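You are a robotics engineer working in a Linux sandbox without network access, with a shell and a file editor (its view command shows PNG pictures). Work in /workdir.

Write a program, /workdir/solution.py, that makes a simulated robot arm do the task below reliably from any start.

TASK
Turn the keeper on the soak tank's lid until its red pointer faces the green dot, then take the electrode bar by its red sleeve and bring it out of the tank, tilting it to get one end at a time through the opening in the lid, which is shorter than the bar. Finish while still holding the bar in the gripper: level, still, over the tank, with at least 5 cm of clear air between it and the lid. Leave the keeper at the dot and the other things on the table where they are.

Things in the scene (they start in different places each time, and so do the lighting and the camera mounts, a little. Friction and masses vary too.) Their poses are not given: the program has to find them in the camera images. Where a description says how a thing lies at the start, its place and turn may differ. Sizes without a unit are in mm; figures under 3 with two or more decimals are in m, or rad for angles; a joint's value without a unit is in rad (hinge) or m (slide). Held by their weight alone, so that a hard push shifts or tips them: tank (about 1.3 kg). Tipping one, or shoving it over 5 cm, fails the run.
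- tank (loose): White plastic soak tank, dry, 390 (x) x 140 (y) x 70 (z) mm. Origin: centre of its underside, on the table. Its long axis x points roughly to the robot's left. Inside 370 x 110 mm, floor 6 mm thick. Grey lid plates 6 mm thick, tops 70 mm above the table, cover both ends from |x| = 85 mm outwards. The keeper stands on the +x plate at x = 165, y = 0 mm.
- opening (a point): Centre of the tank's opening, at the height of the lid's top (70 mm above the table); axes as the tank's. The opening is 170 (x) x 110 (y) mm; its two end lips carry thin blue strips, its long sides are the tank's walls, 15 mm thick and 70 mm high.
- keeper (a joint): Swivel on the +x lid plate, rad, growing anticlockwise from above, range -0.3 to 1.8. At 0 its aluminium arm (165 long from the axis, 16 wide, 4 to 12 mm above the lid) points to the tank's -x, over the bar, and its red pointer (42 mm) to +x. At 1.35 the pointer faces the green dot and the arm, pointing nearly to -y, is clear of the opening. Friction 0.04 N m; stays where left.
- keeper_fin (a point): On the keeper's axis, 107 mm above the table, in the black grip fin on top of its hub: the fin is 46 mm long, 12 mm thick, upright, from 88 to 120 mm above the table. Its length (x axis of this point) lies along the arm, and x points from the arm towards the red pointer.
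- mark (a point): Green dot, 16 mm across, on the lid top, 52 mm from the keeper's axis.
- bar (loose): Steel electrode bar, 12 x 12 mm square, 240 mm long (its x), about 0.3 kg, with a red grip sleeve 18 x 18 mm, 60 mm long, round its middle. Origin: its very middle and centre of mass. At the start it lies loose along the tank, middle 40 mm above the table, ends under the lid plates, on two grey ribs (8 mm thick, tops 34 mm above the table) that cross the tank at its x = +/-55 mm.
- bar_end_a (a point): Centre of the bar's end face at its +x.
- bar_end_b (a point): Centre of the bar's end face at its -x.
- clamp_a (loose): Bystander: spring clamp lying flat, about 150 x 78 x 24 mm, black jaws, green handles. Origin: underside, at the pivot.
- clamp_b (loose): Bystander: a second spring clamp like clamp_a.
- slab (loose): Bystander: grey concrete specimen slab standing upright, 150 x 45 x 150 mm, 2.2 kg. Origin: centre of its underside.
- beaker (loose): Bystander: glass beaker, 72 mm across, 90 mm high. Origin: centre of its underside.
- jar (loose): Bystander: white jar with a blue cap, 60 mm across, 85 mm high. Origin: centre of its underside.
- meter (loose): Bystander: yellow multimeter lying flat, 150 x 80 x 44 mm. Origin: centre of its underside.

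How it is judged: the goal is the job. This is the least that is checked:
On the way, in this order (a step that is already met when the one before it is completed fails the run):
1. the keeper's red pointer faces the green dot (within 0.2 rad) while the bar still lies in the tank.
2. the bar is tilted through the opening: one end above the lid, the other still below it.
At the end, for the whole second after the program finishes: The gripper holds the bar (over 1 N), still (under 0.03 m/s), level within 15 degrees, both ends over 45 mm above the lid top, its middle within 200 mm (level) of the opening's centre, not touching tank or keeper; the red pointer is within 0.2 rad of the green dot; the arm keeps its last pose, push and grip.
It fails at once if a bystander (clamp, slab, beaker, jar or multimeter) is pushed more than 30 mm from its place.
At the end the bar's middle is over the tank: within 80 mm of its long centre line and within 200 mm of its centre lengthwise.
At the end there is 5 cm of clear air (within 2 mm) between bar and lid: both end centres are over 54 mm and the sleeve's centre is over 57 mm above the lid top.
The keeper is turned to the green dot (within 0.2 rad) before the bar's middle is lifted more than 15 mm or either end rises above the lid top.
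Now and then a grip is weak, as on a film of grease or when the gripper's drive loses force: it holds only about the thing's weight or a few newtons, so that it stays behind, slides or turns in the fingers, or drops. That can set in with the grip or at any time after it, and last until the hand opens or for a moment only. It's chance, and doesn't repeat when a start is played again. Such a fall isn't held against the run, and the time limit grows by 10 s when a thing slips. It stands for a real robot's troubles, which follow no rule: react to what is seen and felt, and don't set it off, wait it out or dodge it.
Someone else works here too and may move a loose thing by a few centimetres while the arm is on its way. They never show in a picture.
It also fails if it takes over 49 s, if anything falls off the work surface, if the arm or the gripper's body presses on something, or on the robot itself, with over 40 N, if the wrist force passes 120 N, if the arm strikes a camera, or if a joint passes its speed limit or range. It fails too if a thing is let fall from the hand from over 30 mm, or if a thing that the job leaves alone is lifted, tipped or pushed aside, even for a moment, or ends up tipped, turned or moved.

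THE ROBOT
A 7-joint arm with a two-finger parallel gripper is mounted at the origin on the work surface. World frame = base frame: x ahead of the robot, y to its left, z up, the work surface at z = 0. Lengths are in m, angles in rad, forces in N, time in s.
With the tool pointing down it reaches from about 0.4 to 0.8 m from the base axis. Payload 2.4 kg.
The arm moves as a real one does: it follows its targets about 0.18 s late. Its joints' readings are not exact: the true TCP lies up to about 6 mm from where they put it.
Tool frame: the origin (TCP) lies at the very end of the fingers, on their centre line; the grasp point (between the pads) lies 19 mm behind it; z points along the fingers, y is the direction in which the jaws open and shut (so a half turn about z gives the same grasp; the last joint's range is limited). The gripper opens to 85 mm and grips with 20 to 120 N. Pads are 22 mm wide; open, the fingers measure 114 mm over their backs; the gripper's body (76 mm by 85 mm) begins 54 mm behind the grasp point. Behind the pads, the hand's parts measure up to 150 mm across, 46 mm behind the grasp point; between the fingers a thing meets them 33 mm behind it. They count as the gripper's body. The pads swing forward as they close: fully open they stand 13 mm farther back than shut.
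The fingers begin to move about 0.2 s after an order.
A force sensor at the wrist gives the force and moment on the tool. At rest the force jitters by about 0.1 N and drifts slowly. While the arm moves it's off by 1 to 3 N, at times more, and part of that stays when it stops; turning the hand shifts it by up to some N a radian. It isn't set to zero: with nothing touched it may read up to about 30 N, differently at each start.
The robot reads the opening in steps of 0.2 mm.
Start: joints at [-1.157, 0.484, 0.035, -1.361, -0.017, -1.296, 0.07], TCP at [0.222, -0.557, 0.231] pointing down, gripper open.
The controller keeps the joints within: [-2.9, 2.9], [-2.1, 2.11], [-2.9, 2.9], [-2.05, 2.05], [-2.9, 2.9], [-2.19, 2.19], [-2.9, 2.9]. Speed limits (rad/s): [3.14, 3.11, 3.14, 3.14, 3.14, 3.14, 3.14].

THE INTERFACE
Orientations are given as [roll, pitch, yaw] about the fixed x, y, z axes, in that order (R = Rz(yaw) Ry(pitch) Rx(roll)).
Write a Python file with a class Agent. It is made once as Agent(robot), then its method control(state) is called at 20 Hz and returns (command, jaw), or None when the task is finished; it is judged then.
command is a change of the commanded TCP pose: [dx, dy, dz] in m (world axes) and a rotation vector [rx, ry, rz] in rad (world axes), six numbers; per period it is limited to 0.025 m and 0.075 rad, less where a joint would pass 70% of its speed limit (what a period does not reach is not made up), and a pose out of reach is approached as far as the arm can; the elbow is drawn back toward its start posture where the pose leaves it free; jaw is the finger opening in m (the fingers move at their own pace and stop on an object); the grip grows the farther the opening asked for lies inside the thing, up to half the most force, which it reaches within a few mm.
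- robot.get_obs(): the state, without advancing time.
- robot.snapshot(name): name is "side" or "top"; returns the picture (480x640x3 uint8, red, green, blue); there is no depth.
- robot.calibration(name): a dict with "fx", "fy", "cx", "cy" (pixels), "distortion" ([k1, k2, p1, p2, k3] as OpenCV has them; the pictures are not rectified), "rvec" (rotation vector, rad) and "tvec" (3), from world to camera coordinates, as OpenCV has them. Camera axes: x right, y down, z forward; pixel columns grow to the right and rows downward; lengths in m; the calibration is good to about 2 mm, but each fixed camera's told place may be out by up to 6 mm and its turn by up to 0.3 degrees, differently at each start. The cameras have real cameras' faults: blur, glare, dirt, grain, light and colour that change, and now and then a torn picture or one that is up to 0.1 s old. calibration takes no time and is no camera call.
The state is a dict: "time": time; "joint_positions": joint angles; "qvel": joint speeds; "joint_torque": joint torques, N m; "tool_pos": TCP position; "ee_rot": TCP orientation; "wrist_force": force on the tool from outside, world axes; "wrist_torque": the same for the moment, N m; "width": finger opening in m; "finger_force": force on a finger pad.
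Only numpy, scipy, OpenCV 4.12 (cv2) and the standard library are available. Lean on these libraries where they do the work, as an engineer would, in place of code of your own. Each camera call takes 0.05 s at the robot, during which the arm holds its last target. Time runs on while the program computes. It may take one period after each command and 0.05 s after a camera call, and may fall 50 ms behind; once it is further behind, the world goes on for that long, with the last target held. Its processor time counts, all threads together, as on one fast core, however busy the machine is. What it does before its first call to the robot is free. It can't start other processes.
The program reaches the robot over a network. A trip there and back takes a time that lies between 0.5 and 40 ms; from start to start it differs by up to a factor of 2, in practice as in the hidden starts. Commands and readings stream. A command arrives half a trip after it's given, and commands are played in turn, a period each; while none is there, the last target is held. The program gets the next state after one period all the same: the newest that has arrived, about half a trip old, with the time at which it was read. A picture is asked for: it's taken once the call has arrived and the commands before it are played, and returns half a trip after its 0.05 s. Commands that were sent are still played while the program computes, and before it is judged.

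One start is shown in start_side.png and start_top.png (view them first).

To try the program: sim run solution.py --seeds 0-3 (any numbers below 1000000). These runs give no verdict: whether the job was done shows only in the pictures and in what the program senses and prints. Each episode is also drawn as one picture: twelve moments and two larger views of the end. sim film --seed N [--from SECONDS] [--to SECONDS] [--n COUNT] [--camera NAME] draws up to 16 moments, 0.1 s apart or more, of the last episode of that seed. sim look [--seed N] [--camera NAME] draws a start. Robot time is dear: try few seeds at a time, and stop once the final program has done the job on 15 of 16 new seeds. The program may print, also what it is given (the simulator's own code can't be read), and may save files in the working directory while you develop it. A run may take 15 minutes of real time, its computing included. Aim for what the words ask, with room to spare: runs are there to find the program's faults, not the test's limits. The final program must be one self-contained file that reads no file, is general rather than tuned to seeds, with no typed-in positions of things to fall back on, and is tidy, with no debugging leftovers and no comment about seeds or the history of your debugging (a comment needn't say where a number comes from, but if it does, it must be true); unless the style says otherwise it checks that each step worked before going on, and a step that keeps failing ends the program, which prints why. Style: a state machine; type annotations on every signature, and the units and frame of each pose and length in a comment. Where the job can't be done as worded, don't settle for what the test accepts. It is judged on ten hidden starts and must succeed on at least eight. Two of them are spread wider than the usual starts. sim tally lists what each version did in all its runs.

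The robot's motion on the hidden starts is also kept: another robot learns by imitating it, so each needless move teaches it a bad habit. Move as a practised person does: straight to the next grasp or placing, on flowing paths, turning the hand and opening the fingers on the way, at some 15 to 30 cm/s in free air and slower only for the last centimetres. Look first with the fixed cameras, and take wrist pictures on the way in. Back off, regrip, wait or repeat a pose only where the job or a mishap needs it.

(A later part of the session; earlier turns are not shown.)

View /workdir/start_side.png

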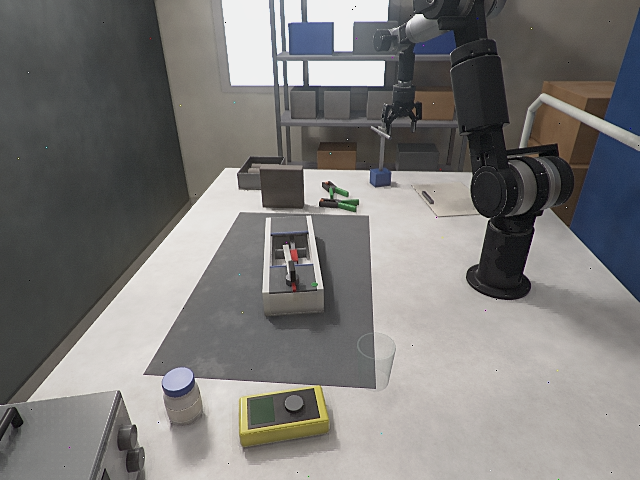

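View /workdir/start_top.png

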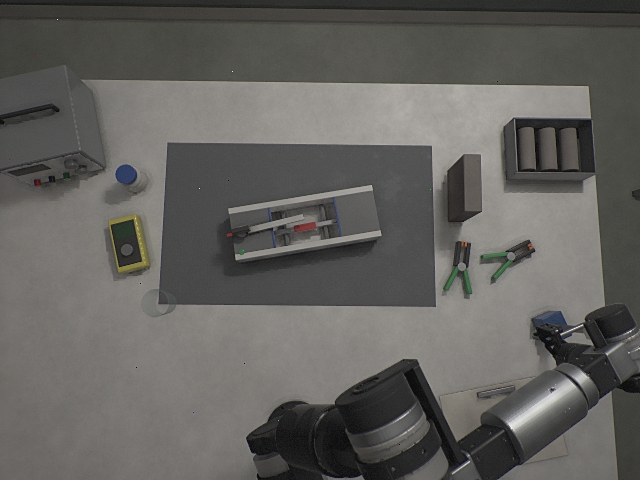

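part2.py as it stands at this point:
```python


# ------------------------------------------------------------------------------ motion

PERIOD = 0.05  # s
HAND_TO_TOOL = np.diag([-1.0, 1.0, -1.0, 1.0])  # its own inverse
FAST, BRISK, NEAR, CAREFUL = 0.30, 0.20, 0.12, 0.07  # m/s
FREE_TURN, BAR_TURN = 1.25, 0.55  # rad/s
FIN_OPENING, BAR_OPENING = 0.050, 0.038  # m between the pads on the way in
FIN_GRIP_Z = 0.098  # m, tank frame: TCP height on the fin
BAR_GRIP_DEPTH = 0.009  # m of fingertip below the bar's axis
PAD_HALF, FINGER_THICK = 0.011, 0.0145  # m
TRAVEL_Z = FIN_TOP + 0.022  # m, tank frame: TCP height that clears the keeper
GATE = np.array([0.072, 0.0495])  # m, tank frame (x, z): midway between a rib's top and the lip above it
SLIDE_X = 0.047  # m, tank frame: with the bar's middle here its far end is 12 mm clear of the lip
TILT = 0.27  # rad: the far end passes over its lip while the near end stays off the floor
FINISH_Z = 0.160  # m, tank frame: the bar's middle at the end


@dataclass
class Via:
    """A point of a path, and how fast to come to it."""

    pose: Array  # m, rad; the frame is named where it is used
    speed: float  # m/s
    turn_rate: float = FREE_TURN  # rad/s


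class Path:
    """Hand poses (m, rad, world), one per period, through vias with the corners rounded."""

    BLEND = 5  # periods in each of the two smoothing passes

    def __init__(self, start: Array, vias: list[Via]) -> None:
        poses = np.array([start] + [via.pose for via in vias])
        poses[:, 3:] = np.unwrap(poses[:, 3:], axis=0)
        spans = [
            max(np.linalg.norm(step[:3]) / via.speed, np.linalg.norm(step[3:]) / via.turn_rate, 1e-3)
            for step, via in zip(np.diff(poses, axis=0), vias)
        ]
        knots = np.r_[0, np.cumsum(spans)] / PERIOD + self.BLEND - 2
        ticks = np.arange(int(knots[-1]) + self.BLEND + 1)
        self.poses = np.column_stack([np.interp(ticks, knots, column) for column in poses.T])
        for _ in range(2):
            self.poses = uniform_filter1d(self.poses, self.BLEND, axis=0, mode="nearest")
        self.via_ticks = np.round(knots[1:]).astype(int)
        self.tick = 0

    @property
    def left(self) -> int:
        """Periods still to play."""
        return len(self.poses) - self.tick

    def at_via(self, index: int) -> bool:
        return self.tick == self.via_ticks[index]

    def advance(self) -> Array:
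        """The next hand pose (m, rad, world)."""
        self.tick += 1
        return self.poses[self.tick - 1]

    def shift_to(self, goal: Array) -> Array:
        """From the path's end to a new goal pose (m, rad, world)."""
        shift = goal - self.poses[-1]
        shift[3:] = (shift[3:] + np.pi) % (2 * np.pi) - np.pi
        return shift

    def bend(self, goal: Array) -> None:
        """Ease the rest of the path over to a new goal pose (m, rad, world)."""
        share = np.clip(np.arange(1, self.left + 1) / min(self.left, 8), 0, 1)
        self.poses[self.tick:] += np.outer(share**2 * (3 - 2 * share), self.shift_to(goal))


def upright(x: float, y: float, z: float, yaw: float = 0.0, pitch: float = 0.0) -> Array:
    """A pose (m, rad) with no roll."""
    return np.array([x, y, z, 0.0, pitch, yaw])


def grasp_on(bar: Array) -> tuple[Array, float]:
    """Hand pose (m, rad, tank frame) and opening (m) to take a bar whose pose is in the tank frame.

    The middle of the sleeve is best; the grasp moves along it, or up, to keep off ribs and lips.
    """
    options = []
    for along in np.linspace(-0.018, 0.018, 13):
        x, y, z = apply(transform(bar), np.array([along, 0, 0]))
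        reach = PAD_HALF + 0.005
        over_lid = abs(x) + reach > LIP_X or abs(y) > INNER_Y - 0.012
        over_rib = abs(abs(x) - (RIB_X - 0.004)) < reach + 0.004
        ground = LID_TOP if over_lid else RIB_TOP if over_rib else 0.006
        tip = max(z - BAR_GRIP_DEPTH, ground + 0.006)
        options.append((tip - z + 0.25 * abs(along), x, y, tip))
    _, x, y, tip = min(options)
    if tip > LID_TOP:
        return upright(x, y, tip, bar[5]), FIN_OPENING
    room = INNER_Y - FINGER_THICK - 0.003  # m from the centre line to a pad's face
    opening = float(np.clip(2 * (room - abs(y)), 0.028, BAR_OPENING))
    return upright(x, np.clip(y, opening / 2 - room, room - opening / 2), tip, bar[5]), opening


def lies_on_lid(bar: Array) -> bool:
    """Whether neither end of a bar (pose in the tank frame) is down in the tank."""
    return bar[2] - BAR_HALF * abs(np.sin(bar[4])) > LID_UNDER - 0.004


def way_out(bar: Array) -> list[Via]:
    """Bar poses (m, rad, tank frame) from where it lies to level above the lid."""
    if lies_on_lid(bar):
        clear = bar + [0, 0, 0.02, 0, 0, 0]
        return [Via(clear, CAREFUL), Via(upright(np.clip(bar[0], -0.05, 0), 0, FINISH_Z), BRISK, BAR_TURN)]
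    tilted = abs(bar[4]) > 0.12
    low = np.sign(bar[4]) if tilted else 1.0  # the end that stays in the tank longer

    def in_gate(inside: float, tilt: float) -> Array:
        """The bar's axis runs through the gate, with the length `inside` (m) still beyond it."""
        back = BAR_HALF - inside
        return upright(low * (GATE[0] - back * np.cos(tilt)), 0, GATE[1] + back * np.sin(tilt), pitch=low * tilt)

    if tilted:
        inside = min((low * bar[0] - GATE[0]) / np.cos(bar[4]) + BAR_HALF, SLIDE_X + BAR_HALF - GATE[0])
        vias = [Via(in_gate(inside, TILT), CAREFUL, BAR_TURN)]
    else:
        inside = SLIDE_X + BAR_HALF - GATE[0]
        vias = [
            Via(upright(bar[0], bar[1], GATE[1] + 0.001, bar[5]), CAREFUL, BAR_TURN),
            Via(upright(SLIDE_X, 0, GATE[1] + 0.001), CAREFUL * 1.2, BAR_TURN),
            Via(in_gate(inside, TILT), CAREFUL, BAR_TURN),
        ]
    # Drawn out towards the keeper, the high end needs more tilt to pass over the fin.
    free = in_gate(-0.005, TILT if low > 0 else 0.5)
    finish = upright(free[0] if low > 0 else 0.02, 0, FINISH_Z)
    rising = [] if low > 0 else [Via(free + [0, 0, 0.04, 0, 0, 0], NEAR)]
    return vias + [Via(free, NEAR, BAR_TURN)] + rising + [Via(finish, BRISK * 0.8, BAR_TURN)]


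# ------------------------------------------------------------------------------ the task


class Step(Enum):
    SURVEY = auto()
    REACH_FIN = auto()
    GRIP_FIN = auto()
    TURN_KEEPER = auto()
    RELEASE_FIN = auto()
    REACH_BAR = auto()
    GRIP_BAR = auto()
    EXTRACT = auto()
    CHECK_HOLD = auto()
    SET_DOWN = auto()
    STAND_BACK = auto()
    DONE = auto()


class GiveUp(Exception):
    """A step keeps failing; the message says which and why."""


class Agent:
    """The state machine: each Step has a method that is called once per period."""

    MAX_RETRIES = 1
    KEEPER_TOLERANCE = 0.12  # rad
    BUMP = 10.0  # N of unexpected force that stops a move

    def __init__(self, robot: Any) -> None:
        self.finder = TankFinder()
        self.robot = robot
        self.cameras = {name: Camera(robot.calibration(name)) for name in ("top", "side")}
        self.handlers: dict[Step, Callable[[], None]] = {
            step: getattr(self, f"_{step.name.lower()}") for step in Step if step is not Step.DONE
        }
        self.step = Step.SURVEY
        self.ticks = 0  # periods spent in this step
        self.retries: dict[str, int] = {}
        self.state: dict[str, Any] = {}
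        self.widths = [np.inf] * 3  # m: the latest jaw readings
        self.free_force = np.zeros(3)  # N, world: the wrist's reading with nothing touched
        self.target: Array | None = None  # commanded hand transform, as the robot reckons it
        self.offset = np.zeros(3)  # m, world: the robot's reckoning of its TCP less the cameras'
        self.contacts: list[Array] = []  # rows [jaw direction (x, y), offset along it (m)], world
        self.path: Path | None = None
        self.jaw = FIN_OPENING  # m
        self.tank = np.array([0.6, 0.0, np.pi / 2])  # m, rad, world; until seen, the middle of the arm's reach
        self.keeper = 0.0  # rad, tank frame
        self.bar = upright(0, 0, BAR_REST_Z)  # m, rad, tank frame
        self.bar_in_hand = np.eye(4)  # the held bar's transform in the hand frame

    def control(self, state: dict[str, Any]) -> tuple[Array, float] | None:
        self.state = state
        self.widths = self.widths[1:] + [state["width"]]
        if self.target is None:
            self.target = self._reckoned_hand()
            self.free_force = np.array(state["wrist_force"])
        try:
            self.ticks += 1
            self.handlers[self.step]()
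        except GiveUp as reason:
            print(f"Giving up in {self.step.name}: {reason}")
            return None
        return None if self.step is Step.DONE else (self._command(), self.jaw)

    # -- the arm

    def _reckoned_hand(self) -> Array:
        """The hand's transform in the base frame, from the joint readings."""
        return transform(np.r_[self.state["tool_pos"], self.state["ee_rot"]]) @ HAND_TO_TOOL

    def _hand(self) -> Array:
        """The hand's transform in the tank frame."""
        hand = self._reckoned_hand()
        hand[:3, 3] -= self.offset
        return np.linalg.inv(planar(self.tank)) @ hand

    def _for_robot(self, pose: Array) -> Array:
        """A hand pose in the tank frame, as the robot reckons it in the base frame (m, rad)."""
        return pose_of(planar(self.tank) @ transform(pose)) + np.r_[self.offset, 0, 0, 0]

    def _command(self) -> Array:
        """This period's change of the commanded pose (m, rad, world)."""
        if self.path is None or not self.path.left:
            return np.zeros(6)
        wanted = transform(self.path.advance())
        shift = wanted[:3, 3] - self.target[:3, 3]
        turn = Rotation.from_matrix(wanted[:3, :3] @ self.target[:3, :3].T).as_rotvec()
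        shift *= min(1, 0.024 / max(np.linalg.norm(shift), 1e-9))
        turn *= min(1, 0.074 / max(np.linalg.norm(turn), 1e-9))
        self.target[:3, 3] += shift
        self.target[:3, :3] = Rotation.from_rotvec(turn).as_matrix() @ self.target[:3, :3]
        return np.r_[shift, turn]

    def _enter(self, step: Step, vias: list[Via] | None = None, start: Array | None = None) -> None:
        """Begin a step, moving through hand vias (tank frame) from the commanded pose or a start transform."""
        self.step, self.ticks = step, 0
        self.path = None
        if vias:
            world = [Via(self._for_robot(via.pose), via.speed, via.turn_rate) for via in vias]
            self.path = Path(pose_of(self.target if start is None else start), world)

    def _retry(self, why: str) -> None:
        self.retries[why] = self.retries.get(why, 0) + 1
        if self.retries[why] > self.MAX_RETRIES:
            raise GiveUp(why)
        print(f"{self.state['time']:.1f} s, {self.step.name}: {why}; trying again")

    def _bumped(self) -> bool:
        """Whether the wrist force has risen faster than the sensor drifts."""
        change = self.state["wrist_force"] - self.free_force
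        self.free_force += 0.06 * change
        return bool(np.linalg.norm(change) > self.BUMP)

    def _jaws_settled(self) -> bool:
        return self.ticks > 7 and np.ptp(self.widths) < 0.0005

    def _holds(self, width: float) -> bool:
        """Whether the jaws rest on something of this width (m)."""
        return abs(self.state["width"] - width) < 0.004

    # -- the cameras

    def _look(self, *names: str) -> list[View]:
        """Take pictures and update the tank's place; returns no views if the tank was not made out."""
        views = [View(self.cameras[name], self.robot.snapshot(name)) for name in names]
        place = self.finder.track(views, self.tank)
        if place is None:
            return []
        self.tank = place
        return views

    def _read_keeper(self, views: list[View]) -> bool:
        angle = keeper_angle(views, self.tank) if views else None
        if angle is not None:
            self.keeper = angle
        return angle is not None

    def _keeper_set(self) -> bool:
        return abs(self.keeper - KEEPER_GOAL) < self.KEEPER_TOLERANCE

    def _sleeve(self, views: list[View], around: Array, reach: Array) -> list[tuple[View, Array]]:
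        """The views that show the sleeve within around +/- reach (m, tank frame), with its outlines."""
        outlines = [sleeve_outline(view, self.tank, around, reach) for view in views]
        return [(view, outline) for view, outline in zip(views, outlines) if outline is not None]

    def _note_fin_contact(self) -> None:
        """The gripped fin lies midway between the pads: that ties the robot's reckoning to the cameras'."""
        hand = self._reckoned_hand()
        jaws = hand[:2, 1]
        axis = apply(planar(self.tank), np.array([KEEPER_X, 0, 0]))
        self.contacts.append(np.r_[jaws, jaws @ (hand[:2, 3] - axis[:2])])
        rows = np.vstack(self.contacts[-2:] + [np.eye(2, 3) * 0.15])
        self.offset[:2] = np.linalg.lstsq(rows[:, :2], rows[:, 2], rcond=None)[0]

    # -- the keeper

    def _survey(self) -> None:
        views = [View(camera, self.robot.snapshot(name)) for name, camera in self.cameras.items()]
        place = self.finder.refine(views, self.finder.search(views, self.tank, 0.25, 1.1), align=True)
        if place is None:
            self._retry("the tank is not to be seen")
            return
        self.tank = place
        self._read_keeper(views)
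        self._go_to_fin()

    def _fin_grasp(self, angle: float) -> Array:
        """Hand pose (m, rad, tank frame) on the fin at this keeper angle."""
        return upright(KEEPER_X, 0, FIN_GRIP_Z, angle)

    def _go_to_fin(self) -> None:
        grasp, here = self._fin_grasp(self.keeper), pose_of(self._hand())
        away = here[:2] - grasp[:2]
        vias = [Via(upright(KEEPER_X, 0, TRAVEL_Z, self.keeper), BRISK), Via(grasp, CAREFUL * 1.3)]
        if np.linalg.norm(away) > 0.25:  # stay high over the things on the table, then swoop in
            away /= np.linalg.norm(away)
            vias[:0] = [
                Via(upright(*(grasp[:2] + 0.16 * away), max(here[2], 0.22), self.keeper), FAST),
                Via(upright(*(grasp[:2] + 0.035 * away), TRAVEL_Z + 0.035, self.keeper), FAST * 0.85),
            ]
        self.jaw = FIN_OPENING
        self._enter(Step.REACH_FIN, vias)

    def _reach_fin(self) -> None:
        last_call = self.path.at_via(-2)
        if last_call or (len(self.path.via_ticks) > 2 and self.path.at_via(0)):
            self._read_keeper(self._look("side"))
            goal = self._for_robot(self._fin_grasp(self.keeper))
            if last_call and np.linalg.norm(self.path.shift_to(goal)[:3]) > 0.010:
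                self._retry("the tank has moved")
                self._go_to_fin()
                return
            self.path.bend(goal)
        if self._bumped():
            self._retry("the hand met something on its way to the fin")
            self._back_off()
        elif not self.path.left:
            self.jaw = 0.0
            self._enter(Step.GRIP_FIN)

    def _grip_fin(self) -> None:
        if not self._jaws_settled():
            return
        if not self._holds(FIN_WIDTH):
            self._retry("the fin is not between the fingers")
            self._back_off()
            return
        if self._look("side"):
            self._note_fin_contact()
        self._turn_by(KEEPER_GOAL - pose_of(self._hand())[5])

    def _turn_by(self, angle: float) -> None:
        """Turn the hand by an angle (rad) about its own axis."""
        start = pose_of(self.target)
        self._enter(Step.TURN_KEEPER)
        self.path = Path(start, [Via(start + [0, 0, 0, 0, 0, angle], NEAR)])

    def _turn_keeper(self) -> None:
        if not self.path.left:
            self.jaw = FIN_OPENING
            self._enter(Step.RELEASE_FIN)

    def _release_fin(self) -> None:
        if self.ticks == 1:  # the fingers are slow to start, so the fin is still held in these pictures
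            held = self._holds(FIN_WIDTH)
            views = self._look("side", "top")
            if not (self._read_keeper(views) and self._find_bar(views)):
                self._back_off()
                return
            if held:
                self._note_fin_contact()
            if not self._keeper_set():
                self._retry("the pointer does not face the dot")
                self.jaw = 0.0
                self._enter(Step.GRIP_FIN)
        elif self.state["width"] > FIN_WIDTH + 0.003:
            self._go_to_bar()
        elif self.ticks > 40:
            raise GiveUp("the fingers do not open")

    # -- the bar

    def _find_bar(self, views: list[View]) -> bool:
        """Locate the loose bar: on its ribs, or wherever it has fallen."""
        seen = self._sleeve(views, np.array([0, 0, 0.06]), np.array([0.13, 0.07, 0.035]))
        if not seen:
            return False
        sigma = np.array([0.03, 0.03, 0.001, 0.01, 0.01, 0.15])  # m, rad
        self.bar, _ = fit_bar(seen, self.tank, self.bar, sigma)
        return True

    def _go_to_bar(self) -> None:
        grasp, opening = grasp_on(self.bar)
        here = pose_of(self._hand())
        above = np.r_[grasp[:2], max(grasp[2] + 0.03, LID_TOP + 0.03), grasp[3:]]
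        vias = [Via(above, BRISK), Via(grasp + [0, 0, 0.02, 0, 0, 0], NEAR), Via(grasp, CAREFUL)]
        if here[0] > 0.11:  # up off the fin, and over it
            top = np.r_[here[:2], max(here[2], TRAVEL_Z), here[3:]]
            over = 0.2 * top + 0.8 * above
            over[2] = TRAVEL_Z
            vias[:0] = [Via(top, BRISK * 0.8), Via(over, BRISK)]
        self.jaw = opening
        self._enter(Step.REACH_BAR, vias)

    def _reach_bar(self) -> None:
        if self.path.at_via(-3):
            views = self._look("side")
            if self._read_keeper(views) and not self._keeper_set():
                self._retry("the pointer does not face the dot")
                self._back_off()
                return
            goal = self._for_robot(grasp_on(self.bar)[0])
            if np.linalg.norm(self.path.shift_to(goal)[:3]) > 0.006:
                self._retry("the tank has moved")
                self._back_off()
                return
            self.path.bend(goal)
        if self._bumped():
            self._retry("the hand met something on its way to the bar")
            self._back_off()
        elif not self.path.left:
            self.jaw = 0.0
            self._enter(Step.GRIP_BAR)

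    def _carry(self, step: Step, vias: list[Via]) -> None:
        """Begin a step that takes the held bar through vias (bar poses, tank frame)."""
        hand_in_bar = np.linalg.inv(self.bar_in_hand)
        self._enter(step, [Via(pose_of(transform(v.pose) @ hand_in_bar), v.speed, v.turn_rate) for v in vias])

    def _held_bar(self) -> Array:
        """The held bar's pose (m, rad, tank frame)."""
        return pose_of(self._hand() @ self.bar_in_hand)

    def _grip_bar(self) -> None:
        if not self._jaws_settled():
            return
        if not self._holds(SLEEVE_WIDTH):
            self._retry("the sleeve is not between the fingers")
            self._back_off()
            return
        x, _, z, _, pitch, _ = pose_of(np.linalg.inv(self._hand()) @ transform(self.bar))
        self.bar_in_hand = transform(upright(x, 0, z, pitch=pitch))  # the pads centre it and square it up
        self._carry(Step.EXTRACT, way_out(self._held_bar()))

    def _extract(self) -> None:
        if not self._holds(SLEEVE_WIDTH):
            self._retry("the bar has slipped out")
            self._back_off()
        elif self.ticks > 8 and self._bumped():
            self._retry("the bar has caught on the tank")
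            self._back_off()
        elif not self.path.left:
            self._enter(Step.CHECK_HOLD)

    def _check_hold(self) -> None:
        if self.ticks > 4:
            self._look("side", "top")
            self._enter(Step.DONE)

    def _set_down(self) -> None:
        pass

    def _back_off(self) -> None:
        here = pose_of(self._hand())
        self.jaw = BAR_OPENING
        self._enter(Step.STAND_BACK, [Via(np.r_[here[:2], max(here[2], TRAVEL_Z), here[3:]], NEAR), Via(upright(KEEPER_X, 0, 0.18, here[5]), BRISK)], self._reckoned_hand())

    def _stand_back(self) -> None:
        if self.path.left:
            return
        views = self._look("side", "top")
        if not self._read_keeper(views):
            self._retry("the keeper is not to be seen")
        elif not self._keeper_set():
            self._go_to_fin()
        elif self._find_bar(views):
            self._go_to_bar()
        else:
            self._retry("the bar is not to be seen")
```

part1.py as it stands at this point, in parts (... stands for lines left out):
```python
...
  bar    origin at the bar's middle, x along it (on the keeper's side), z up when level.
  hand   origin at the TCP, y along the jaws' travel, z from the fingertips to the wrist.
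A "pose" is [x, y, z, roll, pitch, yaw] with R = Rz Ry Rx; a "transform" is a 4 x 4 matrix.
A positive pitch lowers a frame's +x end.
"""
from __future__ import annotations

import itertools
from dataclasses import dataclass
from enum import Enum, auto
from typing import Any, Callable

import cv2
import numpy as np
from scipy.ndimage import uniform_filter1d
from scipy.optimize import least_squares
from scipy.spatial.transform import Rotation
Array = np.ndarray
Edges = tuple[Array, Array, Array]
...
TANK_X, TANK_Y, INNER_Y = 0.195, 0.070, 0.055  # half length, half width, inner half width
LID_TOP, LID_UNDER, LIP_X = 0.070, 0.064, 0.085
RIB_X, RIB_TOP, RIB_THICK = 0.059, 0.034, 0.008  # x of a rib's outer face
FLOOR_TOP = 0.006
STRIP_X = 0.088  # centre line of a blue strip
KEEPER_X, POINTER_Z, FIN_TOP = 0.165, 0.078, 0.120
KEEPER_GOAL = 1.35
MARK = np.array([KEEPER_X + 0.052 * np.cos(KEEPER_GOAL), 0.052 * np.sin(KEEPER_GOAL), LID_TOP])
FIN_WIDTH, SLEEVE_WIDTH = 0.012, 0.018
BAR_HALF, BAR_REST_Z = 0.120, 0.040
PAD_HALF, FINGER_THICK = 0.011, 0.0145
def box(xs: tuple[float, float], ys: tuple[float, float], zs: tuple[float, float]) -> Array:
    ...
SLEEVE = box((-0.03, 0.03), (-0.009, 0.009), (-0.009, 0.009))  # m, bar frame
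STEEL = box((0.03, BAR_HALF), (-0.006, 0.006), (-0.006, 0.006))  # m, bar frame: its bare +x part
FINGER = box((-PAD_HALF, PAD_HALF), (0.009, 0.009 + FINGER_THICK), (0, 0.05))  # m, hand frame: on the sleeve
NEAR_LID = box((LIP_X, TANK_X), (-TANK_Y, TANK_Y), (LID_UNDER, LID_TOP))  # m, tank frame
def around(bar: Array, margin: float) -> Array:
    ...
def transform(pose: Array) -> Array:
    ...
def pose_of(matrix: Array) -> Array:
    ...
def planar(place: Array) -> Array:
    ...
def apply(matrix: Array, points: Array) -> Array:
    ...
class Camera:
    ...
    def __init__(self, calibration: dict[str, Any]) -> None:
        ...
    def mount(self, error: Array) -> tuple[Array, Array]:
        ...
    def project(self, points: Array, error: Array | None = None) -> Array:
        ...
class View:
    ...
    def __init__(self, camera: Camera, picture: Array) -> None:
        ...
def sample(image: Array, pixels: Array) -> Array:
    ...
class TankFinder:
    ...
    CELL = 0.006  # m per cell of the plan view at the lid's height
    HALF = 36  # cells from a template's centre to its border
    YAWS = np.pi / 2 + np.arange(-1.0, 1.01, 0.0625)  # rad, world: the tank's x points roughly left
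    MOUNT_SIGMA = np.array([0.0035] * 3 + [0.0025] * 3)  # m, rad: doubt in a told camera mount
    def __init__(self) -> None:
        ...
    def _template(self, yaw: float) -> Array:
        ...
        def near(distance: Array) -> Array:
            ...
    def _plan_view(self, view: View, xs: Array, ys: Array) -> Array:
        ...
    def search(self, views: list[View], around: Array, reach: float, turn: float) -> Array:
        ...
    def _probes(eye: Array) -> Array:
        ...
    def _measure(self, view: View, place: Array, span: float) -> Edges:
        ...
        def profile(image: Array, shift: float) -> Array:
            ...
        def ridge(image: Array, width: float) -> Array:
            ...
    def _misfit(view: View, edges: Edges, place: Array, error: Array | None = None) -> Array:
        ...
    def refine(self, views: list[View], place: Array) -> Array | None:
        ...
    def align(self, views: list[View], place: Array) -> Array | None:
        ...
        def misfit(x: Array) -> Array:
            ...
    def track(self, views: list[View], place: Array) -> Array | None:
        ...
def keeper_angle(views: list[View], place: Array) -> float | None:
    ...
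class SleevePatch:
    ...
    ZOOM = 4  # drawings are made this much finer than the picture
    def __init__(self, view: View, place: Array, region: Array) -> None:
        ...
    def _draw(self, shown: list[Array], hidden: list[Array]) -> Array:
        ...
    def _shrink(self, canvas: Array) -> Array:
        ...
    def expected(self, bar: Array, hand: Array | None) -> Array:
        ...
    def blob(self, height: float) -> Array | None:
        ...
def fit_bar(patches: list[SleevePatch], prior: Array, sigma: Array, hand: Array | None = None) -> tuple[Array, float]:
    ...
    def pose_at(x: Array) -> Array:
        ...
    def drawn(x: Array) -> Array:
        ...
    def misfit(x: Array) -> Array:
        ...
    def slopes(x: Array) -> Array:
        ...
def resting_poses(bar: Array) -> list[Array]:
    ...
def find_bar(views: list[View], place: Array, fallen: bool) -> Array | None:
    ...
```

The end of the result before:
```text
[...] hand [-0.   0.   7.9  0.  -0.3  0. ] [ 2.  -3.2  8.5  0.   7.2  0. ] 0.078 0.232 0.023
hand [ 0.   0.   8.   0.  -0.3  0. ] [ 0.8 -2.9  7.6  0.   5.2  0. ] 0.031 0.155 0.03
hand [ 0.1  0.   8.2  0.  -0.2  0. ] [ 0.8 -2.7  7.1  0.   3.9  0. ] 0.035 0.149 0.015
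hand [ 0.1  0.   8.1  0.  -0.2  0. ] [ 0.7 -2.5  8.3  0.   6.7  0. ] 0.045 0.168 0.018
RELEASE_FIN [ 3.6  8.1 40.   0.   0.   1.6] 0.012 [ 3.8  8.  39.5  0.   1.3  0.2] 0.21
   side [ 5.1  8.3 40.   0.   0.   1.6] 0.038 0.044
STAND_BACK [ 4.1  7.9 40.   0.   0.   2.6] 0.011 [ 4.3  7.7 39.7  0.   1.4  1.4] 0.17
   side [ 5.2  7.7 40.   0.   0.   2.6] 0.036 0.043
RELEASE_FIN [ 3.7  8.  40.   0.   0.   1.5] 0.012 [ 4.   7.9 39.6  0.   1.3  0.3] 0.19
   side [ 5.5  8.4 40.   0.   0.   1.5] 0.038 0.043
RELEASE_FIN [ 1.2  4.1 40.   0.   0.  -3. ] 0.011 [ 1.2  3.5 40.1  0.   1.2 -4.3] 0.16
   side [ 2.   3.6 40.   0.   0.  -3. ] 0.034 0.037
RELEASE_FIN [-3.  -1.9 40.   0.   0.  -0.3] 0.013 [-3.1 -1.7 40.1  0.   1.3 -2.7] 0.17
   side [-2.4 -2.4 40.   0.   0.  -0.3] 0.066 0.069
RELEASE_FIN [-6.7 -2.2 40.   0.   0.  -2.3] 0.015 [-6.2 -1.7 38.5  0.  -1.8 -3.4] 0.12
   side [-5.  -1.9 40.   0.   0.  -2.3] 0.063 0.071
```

```bash
cd /workdir; cp p1.bak part1.py; sed -i "s|(red / peak - 0.15) / 0.65|(red / peak - 0.12) / 0.55|; s|hidden)) - 0.15) / 0.65|hidden)) - 0.3) / 0.65|" part1.py
python3 - <<'E'
s=open('part2.py').read()
s=s.replace("PAD_HALF, FINGER_THICK = 0.011, 0.0145  # m\n","")
s=s.replace("FAST, BRISK, NEAR, CAREFUL = 0.30, 0.20, 0.12, 0.07  # m/s","FAST, BRISK, NEAR, CAREFUL, FEELING = 0.29, 0.20, 0.13, 0.075, 0.02  # m/s")
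s=s.replace("FINISH_Z = 0.160","LOOKOUT_Z = 0.210  # m, tank frame: a hand this high over the keeper hides the bar from neither camera\nFINISH_Z = 0.160")
s=s.replace("else RIB_TOP if over_rib else 0.006","else RIB_TOP if over_rib else FLOOR_TOP").replace("(RIB_X - 0.004)) < reach + 0.004","(RIB_X - RIB_THICK / 2)) < reach + RIB_THICK / 2")
a=s.index("def lies_on_lid");b=s.index("    def in_gate")
s=s[:a]+'''def low_end(bar: Array) -> Array:
    """Centre (m, tank frame) of the lower end of a bar whose pose is in the tank frame."""
    return apply(transform(bar), np.array([np.copysign(BAR_HALF, bar[4]), 0, 0]))


def way_out(bar: Array) -> list[Via]:
    """Bar poses (m, rad, tank frame) from where it lies to level above the lid."""
    tilted = abs(bar[4]) > 0.12
    low = np.sign(bar[4]) if tilted else 1.0  # the end that stays in the tank longer
    end = low_end(bar)
    if end[2] > LID_UNDER or (tilted and low * end[0] < GATE[0] - 0.005):  # nothing is over it
        clear = bar + [0, 0, LID_TOP + 0.025 - min(end[2], LID_TOP), 0, 0, 0]
        return [Via(clear, NEAR), Via(upright(np.clip(bar[0], -0.05, 0), 0, FINISH_Z), BRISK, BAR_TURN)]

'''+s[b:]
a=s.index("    if tilted:\n        inside");b=s.index("# ------------------------------------------------------------------------------ the task")
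s=s[:a]+'''    inside = SLIDE_X + BAR_HALF - GATE[0]
    if tilted:
        vias = [Via(in_gate(min(inside, (low * end[0] - GATE[0]) / np.cos(bar[4])), TILT), CAREFUL, BAR_TURN)]
    else:
        vias = [
            Via(upright(bar[0], bar[1], GATE[1] + 0.001, bar[5]), CAREFUL, BAR_TURN),
            Via(upright(SLIDE_X, 0, GATE[1] + 0.001), CAREFUL * 1.2, BAR_TURN),
            Via(in_gate(inside, TILT), CAREFUL, BAR_TURN),
        ]
    if low > 0:
        free = in_gate(-0.005, TILT)
        return vias + [Via(free, NEAR, BAR_TURN), Via(upright(free[0], 0, FINISH_Z), BRISK * 0.8, BAR_TURN)]
    free = in_gate(-0.005, 0.5)  # drawn out towards the keeper, the high end must pass over the fin
    risen = free + [0, 0, 0.04, 0, 0, 0]
    return vias + [Via(free, NEAR, BAR_TURN), Via(risen, NEAR), Via(upright(0, 0, FINISH_Z), NEAR, BAR_TURN)]


def way_down(bar: Array) -> list[Via]:
    """Bar poses (m, rad, tank frame) from where it is held to just above the nearest rest."""
    if low_end(bar)[2] > LID_TOP + 0.005:  # across the opening
        above = upright(0, 0, LID_TOP + 0.03)
        return [Via(above, NEAR, BAR_TURN), Via(upright(0, 0, LID_TOP + 0.009), FEELING)]
    rest = min(resting_poses(bar), key=lambda pose: abs(pose[2] - bar[2]) + BAR_HALF * abs(pose[4] - bar[4]))
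    rest[2] = min(rest[2] + 0.006, bar[2])
    if abs(rest[4] - bar[4]) > 0.1:
        rest[2], rest[4] = bar[2] - 0.003, bar[4]
    return [Via(rest, FEELING, BAR_TURN / 3)]


'''+s[b:]
s=s.replace("    EXTRACT = auto()","    REGRIP_BAR = auto()\n    EXTRACT = auto()").replace("    STAND_BACK = auto()","    RELEASE_BAR = auto()\n    STAND_BACK = auto()")
s=s.replace("MAX_RETRIES = 1","MAX_RETRIES = 3").replace("KEEPER_TOLERANCE = 0.12","KEEPER_TOLERANCE = 0.13")
s=s.replace("    BUMP = 10.0  # N of unexpected force that stops a move","    BUMP = np.array([6.5, 6.5, 9.0])  # N, world: a change of wrist force that stops a move\n    WEAK_GRIP = 15.0  # N on a pad")
s=s.replace("        self.widths = [np.inf] * 3  # m: the latest jaw readings\n","        self.recent: deque[dict[str, Any]] = deque(maxlen=3)  # the latest states\n")
s=s.replace('''        self.widths = self.widths[1:] + [state["width"]]\n''','''        self.recent.append(state)\n''')
s=s.replace("        self.bar_in_hand = np.eye(4)","        self.bar_handled = False  # once it has been, the bar may lie anywhere\n        self.bar_in_hand = np.eye(4)")
a=s.index("    def _bumped(");
s=s[:a]+'''    def _bumped(self) -> bool:
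        """Whether the wrist force has changed by more than the sensor drifts."""
        change = self.state["wrist_force"] - self.free_force
        if np.linalg.norm(change / self.BUMP) > 1:
            return True
        self.free_force += 0.05 * change
        return False

    def _closed(self) -> bool:
        """Whether the closing jaws have come to a stop."""
        before, now = self.recent[-2], self.recent[-1]
        pressing = before["finger_force"] > self.WEAK_GRIP and abs(now["width"] - before["width"]) < 0.001
        return pressing or (self.ticks > 12 and np.ptp([state["width"] for state in self.recent]) < 0.0005)

    def _opened(self, width: float) -> bool:
        """Whether the opening jaws have let go of something of this width (m)."""
        if self.ticks > 40:
            raise GiveUp("the fingers do not open")
        return self.state["width"] > width + 0.004

    def _holds(self, width: float) -> bool:
        """Whether the jaws rest on something of this width (m)."""
        return abs(self.state["width"] - width) < 0.004

    def _grip_is_weak(self) -> bool:
        return all(state["finger_force"] < self.WEAK_GRIP for state in self.recent)

    def _close_in(self, then: Step, what: str) -> None:
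        """The end of a reach: order the jaws shut so that they move as the hand arrives."""
        if self._bumped():
            self._retry(f"the hand met something on its way to the {what}")
            self._back_off()
        elif not self.path.left:
            self._enter(then)
        elif self.path.left <= 3:
            self.jaw = 0.0

    # -- the cameras

    def _look(self, *names: str) -> list[View]:
        """Take pictures and update the tank's place; returns no views if the tank was not made out.

        A jump seen by one camera alone could be a torn picture, so it has to show twice.
        """
        last = self.tank
        for _ in range(3):
            views = [View(self.cameras[name], self.robot.snapshot(name)) for name in names]
            place = self.finder.track(views, last)
            if place is None:
                continue
            if len(views) > 1 or np.linalg.norm((place - last) * [1, 1, KEEPER_X]) < 0.008:
                self.tank = place
                return views
            last = place
        return []

    def _read_keeper(self, views: list[View]) -> bool:
        angle = keeper_angle(views, self.tank) if views else None
        if angle is not None:
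            self.keeper = angle
        return angle is not None

    def _keeper_set(self) -> bool:
        return abs(self.keeper - KEEPER_GOAL) < self.KEEPER_TOLERANCE

    def _find_bar(self, views: list[View]) -> bool:
        bar = find_bar(views, self.tank, self.bar_handled)
        if bar is not None:
            self.bar = bar
        return bar is not None

    def _note_fin_contact(self) -> None:
        """The gripped fin lies midway between the pads: that ties the robot's reckoning to the cameras'."""
        hand = self._reckoned_hand()
        jaws = hand[:2, 1]
        axis = apply(planar(self.tank), np.array([KEEPER_X, 0, 0]))
        self.contacts.append(np.r_[jaws, jaws @ (hand[:2, 3] - axis[:2])])
        rows = np.vstack(self.contacts + [np.eye(2, 3) * 0.15])
        self.offset[:2] = np.linalg.lstsq(rows[:, :2], rows[:, 2], rcond=None)[0]

    # -- the keeper

    def _survey(self) -> None:
        views = [View(camera, self.robot.snapshot(name)) for name, camera in self.cameras.items()]
        place = self.finder.align(views, self.finder.search(views, self.tank, 0.25, 1.1))
        if place is None:
            self._retry("the tank is not to be seen")
            return
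        self.tank = place
        self._read_keeper(views)
        self._go_to_fin()

    def _fin_grasp(self) -> Array:
        """Hand pose (m, rad, tank frame) on the fin."""
        return upright(KEEPER_X, 0, FIN_GRIP_Z, self.keeper)

    def _go_to_fin(self) -> None:
        grasp, here = self._fin_grasp(), pose_of(self._hand())
        away = here[:2] - grasp[:2]
        vias = [Via(upright(KEEPER_X, 0, TRAVEL_Z, self.keeper), BRISK), Via(grasp, CAREFUL * 1.3)]
        if np.linalg.norm(away) > 0.25:  # stay high over the things on the table, then swoop in
            away /= np.linalg.norm(away)
            vias[:0] = [
                Via(upright(*(grasp[:2] + 0.16 * away), max(here[2], LOOKOUT_Z), self.keeper), FAST),
                Via(upright(*(grasp[:2] + 0.035 * away), TRAVEL_Z + 0.035, self.keeper), FAST * 0.85),
            ]
        self.jaw = FIN_OPENING
        self._enter(Step.REACH_FIN, vias)

    def _reach_fin(self) -> None:
        last_call = self.path.at_via(-2)
        if last_call or (len(self.path.via_ticks) > 2 and self.path.at_via(0)):
            self._read_keeper(self._look("side"))
            goal = self._for_robot(self._fin_grasp())
            if last_call and np.linalg.norm(self.path.shift_to(goal)[:3]) > 0.010:
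                self._retry("the tank has moved")
                self._go_to_fin()
                return
            self.path.bend(goal)
        self._close_in(Step.GRIP_FIN, "fin")

    def _grip_fin(self) -> None:
        if not self._closed():
            return
        if not self._holds(FIN_WIDTH):
            self._retry("the fin is not between the fingers")
            self._back_off()
            return
        if self._look("side"):
            self._note_fin_contact()
        start, angle = pose_of(self.target), KEEPER_GOAL - pose_of(self._hand())[5]
        self._enter(Step.TURN_KEEPER)
        self.path = Path(start, [Via(start + [0, 0, 0, 0, 0, angle], NEAR)])

    def _turn_keeper(self) -> None:
        if not self.path.left:
            self.jaw = BAR_OPENING
            self._enter(Step.RELEASE_FIN)

    def _release_fin(self) -> None:
        if self.ticks == 1:  # the fingers are slow to start, so the fin is still held in these pictures
            views = self._look("top", "side")
            if views and self._holds(FIN_WIDTH) and not self._grip_is_weak():
                self._note_fin_contact()
            self.clear_to_go = self._read_keeper(views) and self._keeper_set() and self._find_bar(views[:1])
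        elif self._opened(FIN_WIDTH):
            if self.clear_to_go:
                self._go_to_bar()
            else:
                self._retry("the pointer is not at the dot, or the bar is hidden")
                self._back_off()

    # -- the bar

    def _go_to_bar(self) -> None:
        grasp, self.jaw = grasp_on(self.bar)
        here = pose_of(self._hand())
        above = np.r_[grasp[:2], max(grasp[2] + 0.04, LID_TOP + 0.03), grasp[3:]]
        vias = [Via(above, BRISK), Via(grasp + [0, 0, 0.02, 0, 0, 0], NEAR), Via(grasp, CAREFUL)]
        if here[0] > KEEPER_X - 0.05:  # up off the fin, and over it
            top = np.r_[here[:2], max(here[2], TRAVEL_Z), here[3:]]
            over = 0.2 * top + 0.8 * above
            over[2] = TRAVEL_Z
            vias[:0] = [Via(top, BRISK * 0.8), Via(over, BRISK)]
        self._enter(Step.REACH_BAR, vias)

    def _reach_bar(self) -> None:
        views = self._look("side") if self.path.at_via(-3) else []
        if views:
            self._read_keeper(views)
            patch = SleevePatch(views[0], self.tank, around(self.bar, 0.02))
            bar, unexplained = fit_bar([patch], self.bar, np.array([0.003, 0.003, 0, 0, 0, 0]))
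            if not self._keeper_set() or unexplained > 0.5 or abs(bar[1] - self.bar[1]) > 0.005:
                self._retry("the keeper or the bar is not where it was")
                self._back_off()
                return
            goal = self._for_robot(grasp_on(self.bar)[0])
            if np.linalg.norm(self.path.shift_to(goal)[:3]) > 0.006:
                self._retry("the tank has moved")
                self._go_to_bar()
                return
            self.path.bend(goal)
        self._close_in(Step.GRIP_BAR, "bar")

    def _carry(self, step: Step, vias: list[Via], start: Array | None = None) -> None:
        """Begin a step that takes the held bar through vias (bar poses, tank frame)."""
        hand_in_bar = np.linalg.inv(self.bar_in_hand)
        hands = [Via(pose_of(transform(via.pose) @ hand_in_bar), via.speed, via.turn_rate) for via in vias]
        self._enter(step, hands, start)

    def _held_bar(self) -> Array:
        """The held bar's pose (m, rad, tank frame)."""
        return pose_of(self._hand() @ self.bar_in_hand)

    def _grip_bar(self) -> None:
        if not self._closed():
            return
        self.bar_handled = True
        if not self._holds(SLEEVE_WIDTH):
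            self._retry("the sleeve is not between the fingers")
            self._let_go_of_bar(Step.RELEASE_BAR)
        elif self._grip_is_weak():
            self._retry("the grip is weak")
            self._let_go_of_bar(Step.REGRIP_BAR)
        else:
            x, _, z, _, pitch, _ = pose_of(np.linalg.inv(self._hand()) @ transform(self.bar))
            self.bar_in_hand = transform(upright(x, 0, z, pitch=pitch))  # the pads centre it and square it up
            self._carry(Step.EXTRACT, way_out(self._held_bar()))

    def _regrip_bar(self) -> None:
        if self._opened(SLEEVE_WIDTH):
            self.jaw = 0.0
            self._enter(Step.GRIP_BAR)

    def _grip_failed(self) -> bool:
        """Check the grip on the bar, and begin to put things right if it has failed."""
        if self._holds(SLEEVE_WIDTH) and not self._grip_is_weak():
            return False
        self._put_down("the grip on the bar has failed")
        return True

    def _extract(self) -> None:
        if self._grip_failed():
            return
        if self.ticks > 9 and self._bumped():  # at first the closed pads still press the bar onto its rest
            self._put_down("the bar has caught on the tank")
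        elif not self.path.left:
            self._enter(Step.CHECK_HOLD)

    def _check_hold(self) -> None:
        if self._grip_failed() or self.ticks < 4:
            return
        views = self._look("side")
        if not self._read_keeper(views):
            self._retry("the keeper is not to be seen")
            return
        hand, gripped = self._hand(), pose_of(self.bar_in_hand)
        patch = SleevePatch(views[0], self.tank, around(self._held_bar(), 0.025))
        held, unexplained = fit_bar([patch], gripped, np.array([0.002, 0.002, 0.008, 0, 0.25, 0]), hand)
        bar = pose_of(hand @ transform(held))
        in_place = unexplained < 0.3 and gripped[2] - held[2] < 0.008 and abs(bar[4]) < 0.16
        if in_place and low_end(bar)[2] > LID_TOP + 0.062 and self._keeper_set():
            print(f"Done: bar {bar[2] - LID_TOP:.3f} m over the lid, pitch {bar[4]:.2f}, keeper {self.keeper:.2f} rad")
            self._enter(Step.DONE)
        elif self.ticks > 4:  # seen in two pictures
            if unexplained < 0.3:
                self.bar_in_hand = transform(held)
            self._put_down("the bar has shifted in the fingers, or the keeper has moved")

    # -- after a mishap

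    def _put_down(self, why: str) -> None:
        self._retry(why)
        self._carry(Step.SET_DOWN, way_down(self._held_bar()), self._reckoned_hand())

    def _set_down(self) -> None:
        if self.state["width"] < 0.005:  # nothing left to set down
            self._back_off()
        elif not self.path.left or (self.ticks > 6 and self._bumped()):
            self._let_go_of_bar(Step.RELEASE_BAR)

    def _let_go_of_bar(self, step: Step) -> None:
        self.jaw = BAR_OPENING
        self._enter(step, [Via(pose_of(self._hand()), NEAR)], self._reckoned_hand())

    def _release_bar(self) -> None:
        if self._opened(SLEEVE_WIDTH):
            self._back_off()

    def _back_off(self) -> None:
        """Rise out of the way, to where both cameras see the bar."""
        here = pose_of(self._hand())
        risen = upright(here[0], here[1], max(here[2] + 0.01, TRAVEL_Z), here[5])
        self.jaw = BAR_OPENING
        vias = [Via(risen, NEAR), Via(upright(KEEPER_X, 0, LOOKOUT_Z, here[5]), FAST * 0.85)]
        self._enter(Step.STAND_BACK, vias, self._reckoned_hand())

    def _stand_back(self) -> None:
        if self.path.left:
            return
        self.free_force = np.array(self.state["wrist_force"])
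        views = self._look("top", "side")
        if not self._read_keeper(views):
            self._retry("the keeper is not to be seen")
        elif not self._keeper_set():
            self._go_to_fin()
        elif self._find_bar(views):
            self._go_to_bar()
        else:
            self._retry("the bar is not to be seen")
'''
s=s.replace("        self.bar = upright(0, 0, BAR_REST_Z)","        self.clear_to_go = False  # the keeper was seen at the dot, and the bar found\n        self.bar = upright(0, 0, BAR_REST_Z)")
open('part2.py','w').write(s)
s=open('part1.py').read().replace("import itertools\n","import itertools\nfrom collections import deque\n");open('part1.py','w').write(s)
E
cat > mk.sh <<'E'
cat part1.py part2.py > solution.py; cat solution.py devtail.py > dev.py
E
sh mk.sh; sim run dev.py --seeds 4-11 | grep -v -e 'GRIP_FIN tank' -e 'RELEASE_FIN tank' -e drawn -e printed
```

```text
seed 4: ran (13.71 s, 0.06 s of it while the program computed)
  peaks (forces smoothed over 0.04 s; joint_speed as a share of its limit): {'wrist_N': 16.86, 'joint_speed': 0.36}
    0.00 REACH_FIN tank [0.5259 0.0467 1.6209] k 0.17 off [0. 0.] bar [0.   0.   0.04 0.   0.   0.  ] w 0.0855 ff 0
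    4.67 TURN_KEEPER tank [0.5247 0.0458 1.6329] k 0.16 off [2.6 0.6] bar [0.   0.   0.04 0.   0.   0.  ] w 0.0107 ff 60
    6.42 REACH_BAR tank [0.526  0.0471 1.6221] k 1.37 off [ 3.4 -3.1] bar [ 0.001 -0.002  0.04   0.     0.    -0.04 ] w 0.0191 ff 0
    8.98 GRIP_BAR tank [0.526 0.047 1.627] k 1.40 off [ 3.4 -3.1] bar [ 0.001 -0.002  0.04   0.     0.    -0.04 ] w 0.0379 ff 0
    9.28 EXTRACT tank [0.526 0.047 1.627] k 1.40 off [ 3.4 -3.1] bar [ 0.001 -0.002  0.04   0.     0.    -0.04 ] w 0.0165 ff 62
    12.13 CHECK_HOLD tank [0.526 0.047 1.627] k 1.40 off [ 3.4 -3.1] bar [ 0.001 -0.002  0.04   0.     0.    -0.04 ] w 0.0165 ff 59
    Done: bar 0.089 m over the lid, pitch 0.01, keeper 1.40 rad
    12.33 DONE tank [0.526  0.0469 1.6246] k 1.40 off [ 3.4 -3.1] bar [ 0.001 -0.002  0.04   0.     0.    -0.04 ] w 0.0165 ff 59
    /workdir/runs/17436_14903.pkl
seed 5: ran (14.19 s, 0.06 s of it while the program computed)
  peaks (forces smoothed over 0.04 s; joint_speed as a share of its limit): {'wrist_N': 13.09, 'joint_speed': 0.36}
    0.00 REACH_FIN tank [0.6323 0.0351 1.6527] k -0.13 off [0. 0.] bar [0.   0.   0.04 0.   0.   0.  ] w 0.0855 ff 0
    4.80 TURN_KEEPER tank [0.6319 0.0347 1.6613] k -0.13 off [ 1.7 -0.1] bar [0.   0.   0.04 0.   0.   0.  ] w 0.0107 ff 60
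    6.78 REACH_BAR tank [0.6331 0.0361 1.6458] k 1.35 off [ 1.5 -3.3] bar [-0.007 -0.003  0.04   0.     0.    -0.056] w 0.0204 ff 0
    9.36 GRIP_BAR tank [0.6331 0.0357 1.6473] k 1.37 off [ 1.5 -3.3] bar [-0.007 -0.003  0.04   0.     0.    -0.056] w 0.0379 ff 0
    9.66 EXTRACT tank [0.6331 0.0357 1.6473] k 1.37 off [ 1.5 -3.3] bar [-0.007 -0.003  0.04   0.     0.    -0.056] w 0.0165 ff 62
    12.61 CHECK_HOLD tank [0.6331 0.0357 1.6473] k 1.37 off [ 1.5 -3.3] bar [-0.007 -0.003  0.04   0.     0.    -0.056] w 0.0165 ff 60
    Done: bar 0.088 m over the lid, pitch 0.05, keeper 1.37 rad
    12.81 DONE tank [0.6331 0.0357 1.6471] k 1.37 off [ 1.5 -3.3] bar [-0.007 -0.003  0.04   0.     0.    -0.056] w 0.0165 ff 60
    /workdir/runs/17437_14905.pkl
seed 6: ran (13.24 s, 0.06 s of it while the program computed)
  peaks (forces smoothed over 0.04 s; joint_speed as a share of its limit): {'wrist_N': 16.26, 'joint_speed': 0.37}
    0.00 REACH_FIN tank [ 0.5299 -0.0717  1.7139] k 0.09 off [0. 0.] bar [0.   0.   0.04 0.   0.   0.  ] w 0.0855 ff 0
    4.26 TURN_KEEPER tank [ 0.5291 -0.0714  1.7156] k 0.09 off [0.7 0.2] bar [0.   0.   0.04 0.   0.   0.  ] w 0.0107 ff 60
    6.06 REACH_BAR tank [ 0.531  -0.0707  1.7043] k 1.32 off [ 1.3 -2.6] bar [ 0.008  0.003  0.04   0.     0.    -0.021] w 0.0191 ff 0
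    8.62 GRIP_BAR tank [ 0.5308 -0.071   1.7038] k 1.27 off [ 1.3 -2.6] bar [ 0.008  0.003  0.04   0.     0.    -0.021] w 0.0379 ff 0
    8.92 EXTRACT tank [ 0.5308 -0.071   1.7038] k 1.27 off [ 1.3 -2.6] bar [ 0.008  0.003  0.04   0.     0.    -0.021] w 0.0165 ff 62
    11.67 CHECK_HOLD tank [ 0.5308 -0.071   1.7038] k 1.27 off [ 1.3 -2.6] bar [ 0.008  0.003  0.04   0.     0.    -0.021] w 0.0165 ff 59
    Done: bar 0.089 m over the lid, pitch 0.03, keeper 1.33 rad
    11.87 DONE tank [ 0.5307 -0.0707  1.7038] k 1.33 off [ 1.3 -2.6] bar [ 0.008  0.003  0.04   0.     0.    -0.021] w 0.0165 ff 59
    /workdir/runs/17434_14904.pkl
seed 7: ran (13.56 s, 0.07 s of it while the program computed)
  peaks (forces smoothed over 0.04 s; joint_speed as a share of its limit): {'wrist_N': 15.68, 'joint_speed': 0.37}
    0.00 REACH_FIN tank [0.4882 0.007  1.6173] k 0.13 off [0. 0.] bar [0.   0.   0.04 0.   0.   0.  ] w 0.0855 ff 0
    4.52 TURN_KEEPER tank [0.4879 0.0071 1.6193] k 0.13 off [0.3 0.1] bar [0.   0.   0.04 0.   0.   0.  ] w 0.0107 ff 60
    6.27 REACH_BAR tank [0.4895 0.0081 1.6074] k 1.36 off [ 0.8 -3.1] bar [-0.003  0.007  0.04   0.     0.     0.039] w 0.0191 ff 0
    8.78 GRIP_BAR tank [0.4895 0.0087 1.6092] k 1.38 off [ 0.8 -3.1] bar [-0.003  0.007  0.04   0.     0.     0.039] w 0.0379 ff 0
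    9.08 EXTRACT tank [0.4895 0.0087 1.6092] k 1.38 off [ 0.8 -3.1] bar [-0.003  0.007  0.04   0.     0.     0.039] w 0.0165 ff 61
    11.98 CHECK_HOLD tank [0.4895 0.0087 1.6092] k 1.38 off [ 0.8 -3.1] bar [-0.003  0.007  0.04   0.     0.     0.039] w 0.0165 ff 59
    Done: bar 0.088 m over the lid, pitch 0.02, keeper 1.38 rad
    12.18 DONE tank [0.4894 0.0086 1.6089] k 1.38 off [ 0.8 -3.1] bar [-0.003  0.007  0.04   0.     0.     0.039] w 0.0165 ff 59
    /workdir/runs/17435_14907.pkl
seed 8: ran (13.92 s, 0.07 s of it while the program computed)
  peaks (forces smoothed over 0.04 s; joint_speed as a share of its limit): {'wrist_N': 11.68, 'joint_speed': 0.36}
    0.00 REACH_FIN tank [ 0.6626 -0.0207  1.4794] k -0.11 off [0. 0.] bar [0.   0.   0.04 0.   0.   0.  ] w 0.0855 ff 0
    4.72 TURN_KEEPER tank [ 0.6621 -0.0209  1.4856] k -0.12 off [ 1.5 -0.3] bar [0.   0.   0.04 0.   0.   0.  ] w 0.0107 ff 60
    6.67 REACH_BAR tank [ 0.6618 -0.0207  1.4879] k 1.32 off [1.9 1.6] bar [ 0.006 -0.003  0.04   0.     0.    -0.016] w 0.0191 ff 0
    9.24 GRIP_BAR tank [ 0.6617 -0.0206  1.4921] k 1.36 off [1.9 1.6] bar [ 0.006 -0.003  0.04   0.     0.    -0.016] w 0.0379 ff 0
    9.54 EXTRACT tank [ 0.6617 -0.0206  1.4921] k 1.36 off [1.9 1.6] bar [ 0.006 -0.003  0.04   0.     0.    -0.016] w 0.0165 ff 62
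    12.34 CHECK_HOLD tank [ 0.6617 -0.0206  1.4921] k 1.36 off [1.9 1.6] bar [ 0.006 -0.003  0.04   0.     0.    -0.016] w 0.0165 ff 60
    Done: bar 0.093 m over the lid, pitch 0.05, keeper 1.37 rad
    12.54 DONE tank [ 0.6616 -0.0204  1.4901] k 1.37 off [1.9 1.6] bar [ 0.006 -0.003  0.04   0.     0.    -0.016] w 0.0165 ff 60
    /workdir/runs/17465_16603.pkl
seed 9: ran (13.5 s, 0.08 s of it while the program computed)
  peaks (forces smoothed over 0.04 s; joint_speed as a share of its limit): {'wrist_N': 17.87, 'joint_speed': 0.37}
    0.00 REACH_FIN tank [ 0.5284 -0.0599  1.7733] k -0.15 off [0. 0.] bar [0.   0.   0.04 0.   0.   0.  ] w 0.0855 ff 0
    4.35 TURN_KEEPER tank [ 0.53   -0.061   1.7645] k -0.15 off [-3.8 -0.2] bar [0.   0.   0.04 0.   0.   0.  ] w 0.0107 ff 60
    6.30 REACH_BAR tank [ 0.5327 -0.0562  1.734 ] k 1.35 off [-3.4 -7.6] bar [0.005 0.007 0.04  0.    0.    0.05 ] w 0.0191 ff 0
    8.82 GRIP_BAR tank [ 0.5329 -0.0563  1.7399] k 1.39 off [-3.4 -7.6] bar [0.005 0.007 0.04  0.    0.    0.05 ] w 0.0379 ff 0
    9.12 EXTRACT tank [ 0.5329 -0.0563  1.7399] k 1.39 off [-3.4 -7.6] bar [0.005 0.007 0.04  0.    0.    0.05 ] w 0.0165 ff 62
    11.92 CHECK_HOLD tank [ 0.5329 -0.0563  1.7399] k 1.39 off [-3.4 -7.6] bar [0.005 0.007 0.04  0.    0.    0.05 ] w 0.0165 ff 59
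    Done: bar 0.088 m over the lid, pitch 0.05, keeper 1.40 rad
    12.12 DONE tank [ 0.5328 -0.0561  1.7385] k 1.40 off [-3.4 -7.6] bar [0.005 0.007 0.04  0.    0.    0.05 ] w 0.0165 ff 59
    /workdir/runs/17466_16639.pkl
seed 10: ran (13.47 s, 0.07 s of it while the program computed)
  peaks (forces smoothed over 0.04 s; joint_speed as a share of its limit): {'wrist_N': 17.64, 'joint_speed': 0.36}
    0.00 REACH_FIN tank [ 0.5118 -0.0571  1.2742] k 0.01 off [0. 0.] bar [0.   0.   0.04 0.   0.   0.  ] w 0.0855 ff 0
    4.38 TURN_KEEPER tank [ 0.511  -0.0574  1.2845] k 0.01 off [ 2.1 -0.6] bar [0.   0.   0.04 0.   0.   0.  ] w 0.0107 ff 60
    6.22 REACH_BAR tank [ 0.5129 -0.0556  1.2655] k 1.36 off [ 0.9 -4.5] bar [ 0.    -0.008  0.04   0.     0.     0.046] w 0.0191 ff 0
    8.74 GRIP_BAR tank [ 0.5133 -0.0555  1.2691] k 1.40 off [ 0.9 -4.5] bar [ 0.    -0.008  0.04   0.     0.     0.046] w 0.0379 ff 0
    9.04 EXTRACT tank [ 0.5133 -0.0555  1.2691] k 1.40 off [ 0.9 -4.5] bar [ 0.    -0.008  0.04   0.     0.     0.046] w 0.0165 ff 62
    11.89 CHECK_HOLD tank [ 0.5133 -0.0555  1.2691] k 1.40 off [ 0.9 -4.5] bar [ 0.    -0.008  0.04   0.     0.     0.046] w 0.0165 ff 59
    Done: bar 0.087 m over the lid, pitch -0.07, keeper 1.41 rad
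    12.09 DONE tank [ 0.513  -0.0552  1.2667] k 1.41 off [ 0.9 -4.5] bar [ 0.    -0.008  0.04   0.     0.     0.046] w 0.0165 ff 59
    /workdir/runs/17465_16642.pkl
seed 11: ran (13.92 s, 0.07 s of it while the program computed)
  peaks (forces smoothed over 0.04 s; joint_speed as a share of its limit): {'wrist_N': 17.76, 'joint_speed': 0.36}
    0.00 REACH_FIN tank [0.5231 0.0946 1.6309] k 0.18 off [0. 0.] bar [0.   0.   0.04 0.   0.   0.  ] w 0.0855 ff 0
    4.83 TURN_KEEPER tank [0.5224 0.0938 1.6361] k 0.19 off [1.5 0.4] bar [0.   0.   0.04 0.   0.   0.  ] w 0.0107 ff 60
    6.53 REACH_BAR tank [0.5233 0.0949 1.6313] k 1.36 off [ 2.  -1.5] bar [-0.006  0.009  0.04   0.     0.    -0.04 ] w 0.0191 ff 0
    9.09 GRIP_BAR tank [0.5233 0.0948 1.6325] k 1.41 off [ 2.  -1.5] bar [-0.006  0.009  0.04   0.     0.    -0.04 ] w 0.0379 ff 0
    9.39 EXTRACT tank [0.5233 0.0948 1.6325] k 1.41 off [ 2.  -1.5] bar [-0.006  0.009  0.04   0.     0.    -0.04 ] w 0.0165 ff 62
    12.34 CHECK_HOLD tank [0.5233 0.0948 1.6325] k 1.41 off [ 2.  -1.5] bar [-0.006  0.009  0.04   0.     0.    -0.04 ] w 0.0165 ff 59
    Done: bar 0.090 m over the lid, pitch -0.01, keeper 1.40 rad
    12.54 DONE tank [0.5233 0.0947 1.6317] k 1.40 off [ 2.  -1.5] bar [-0.006  0.009  0.04   0.     0.    -0.04 ] w 0.0165 ff 59
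    /workdir/runs/17467_16645.pkl
8 run
```

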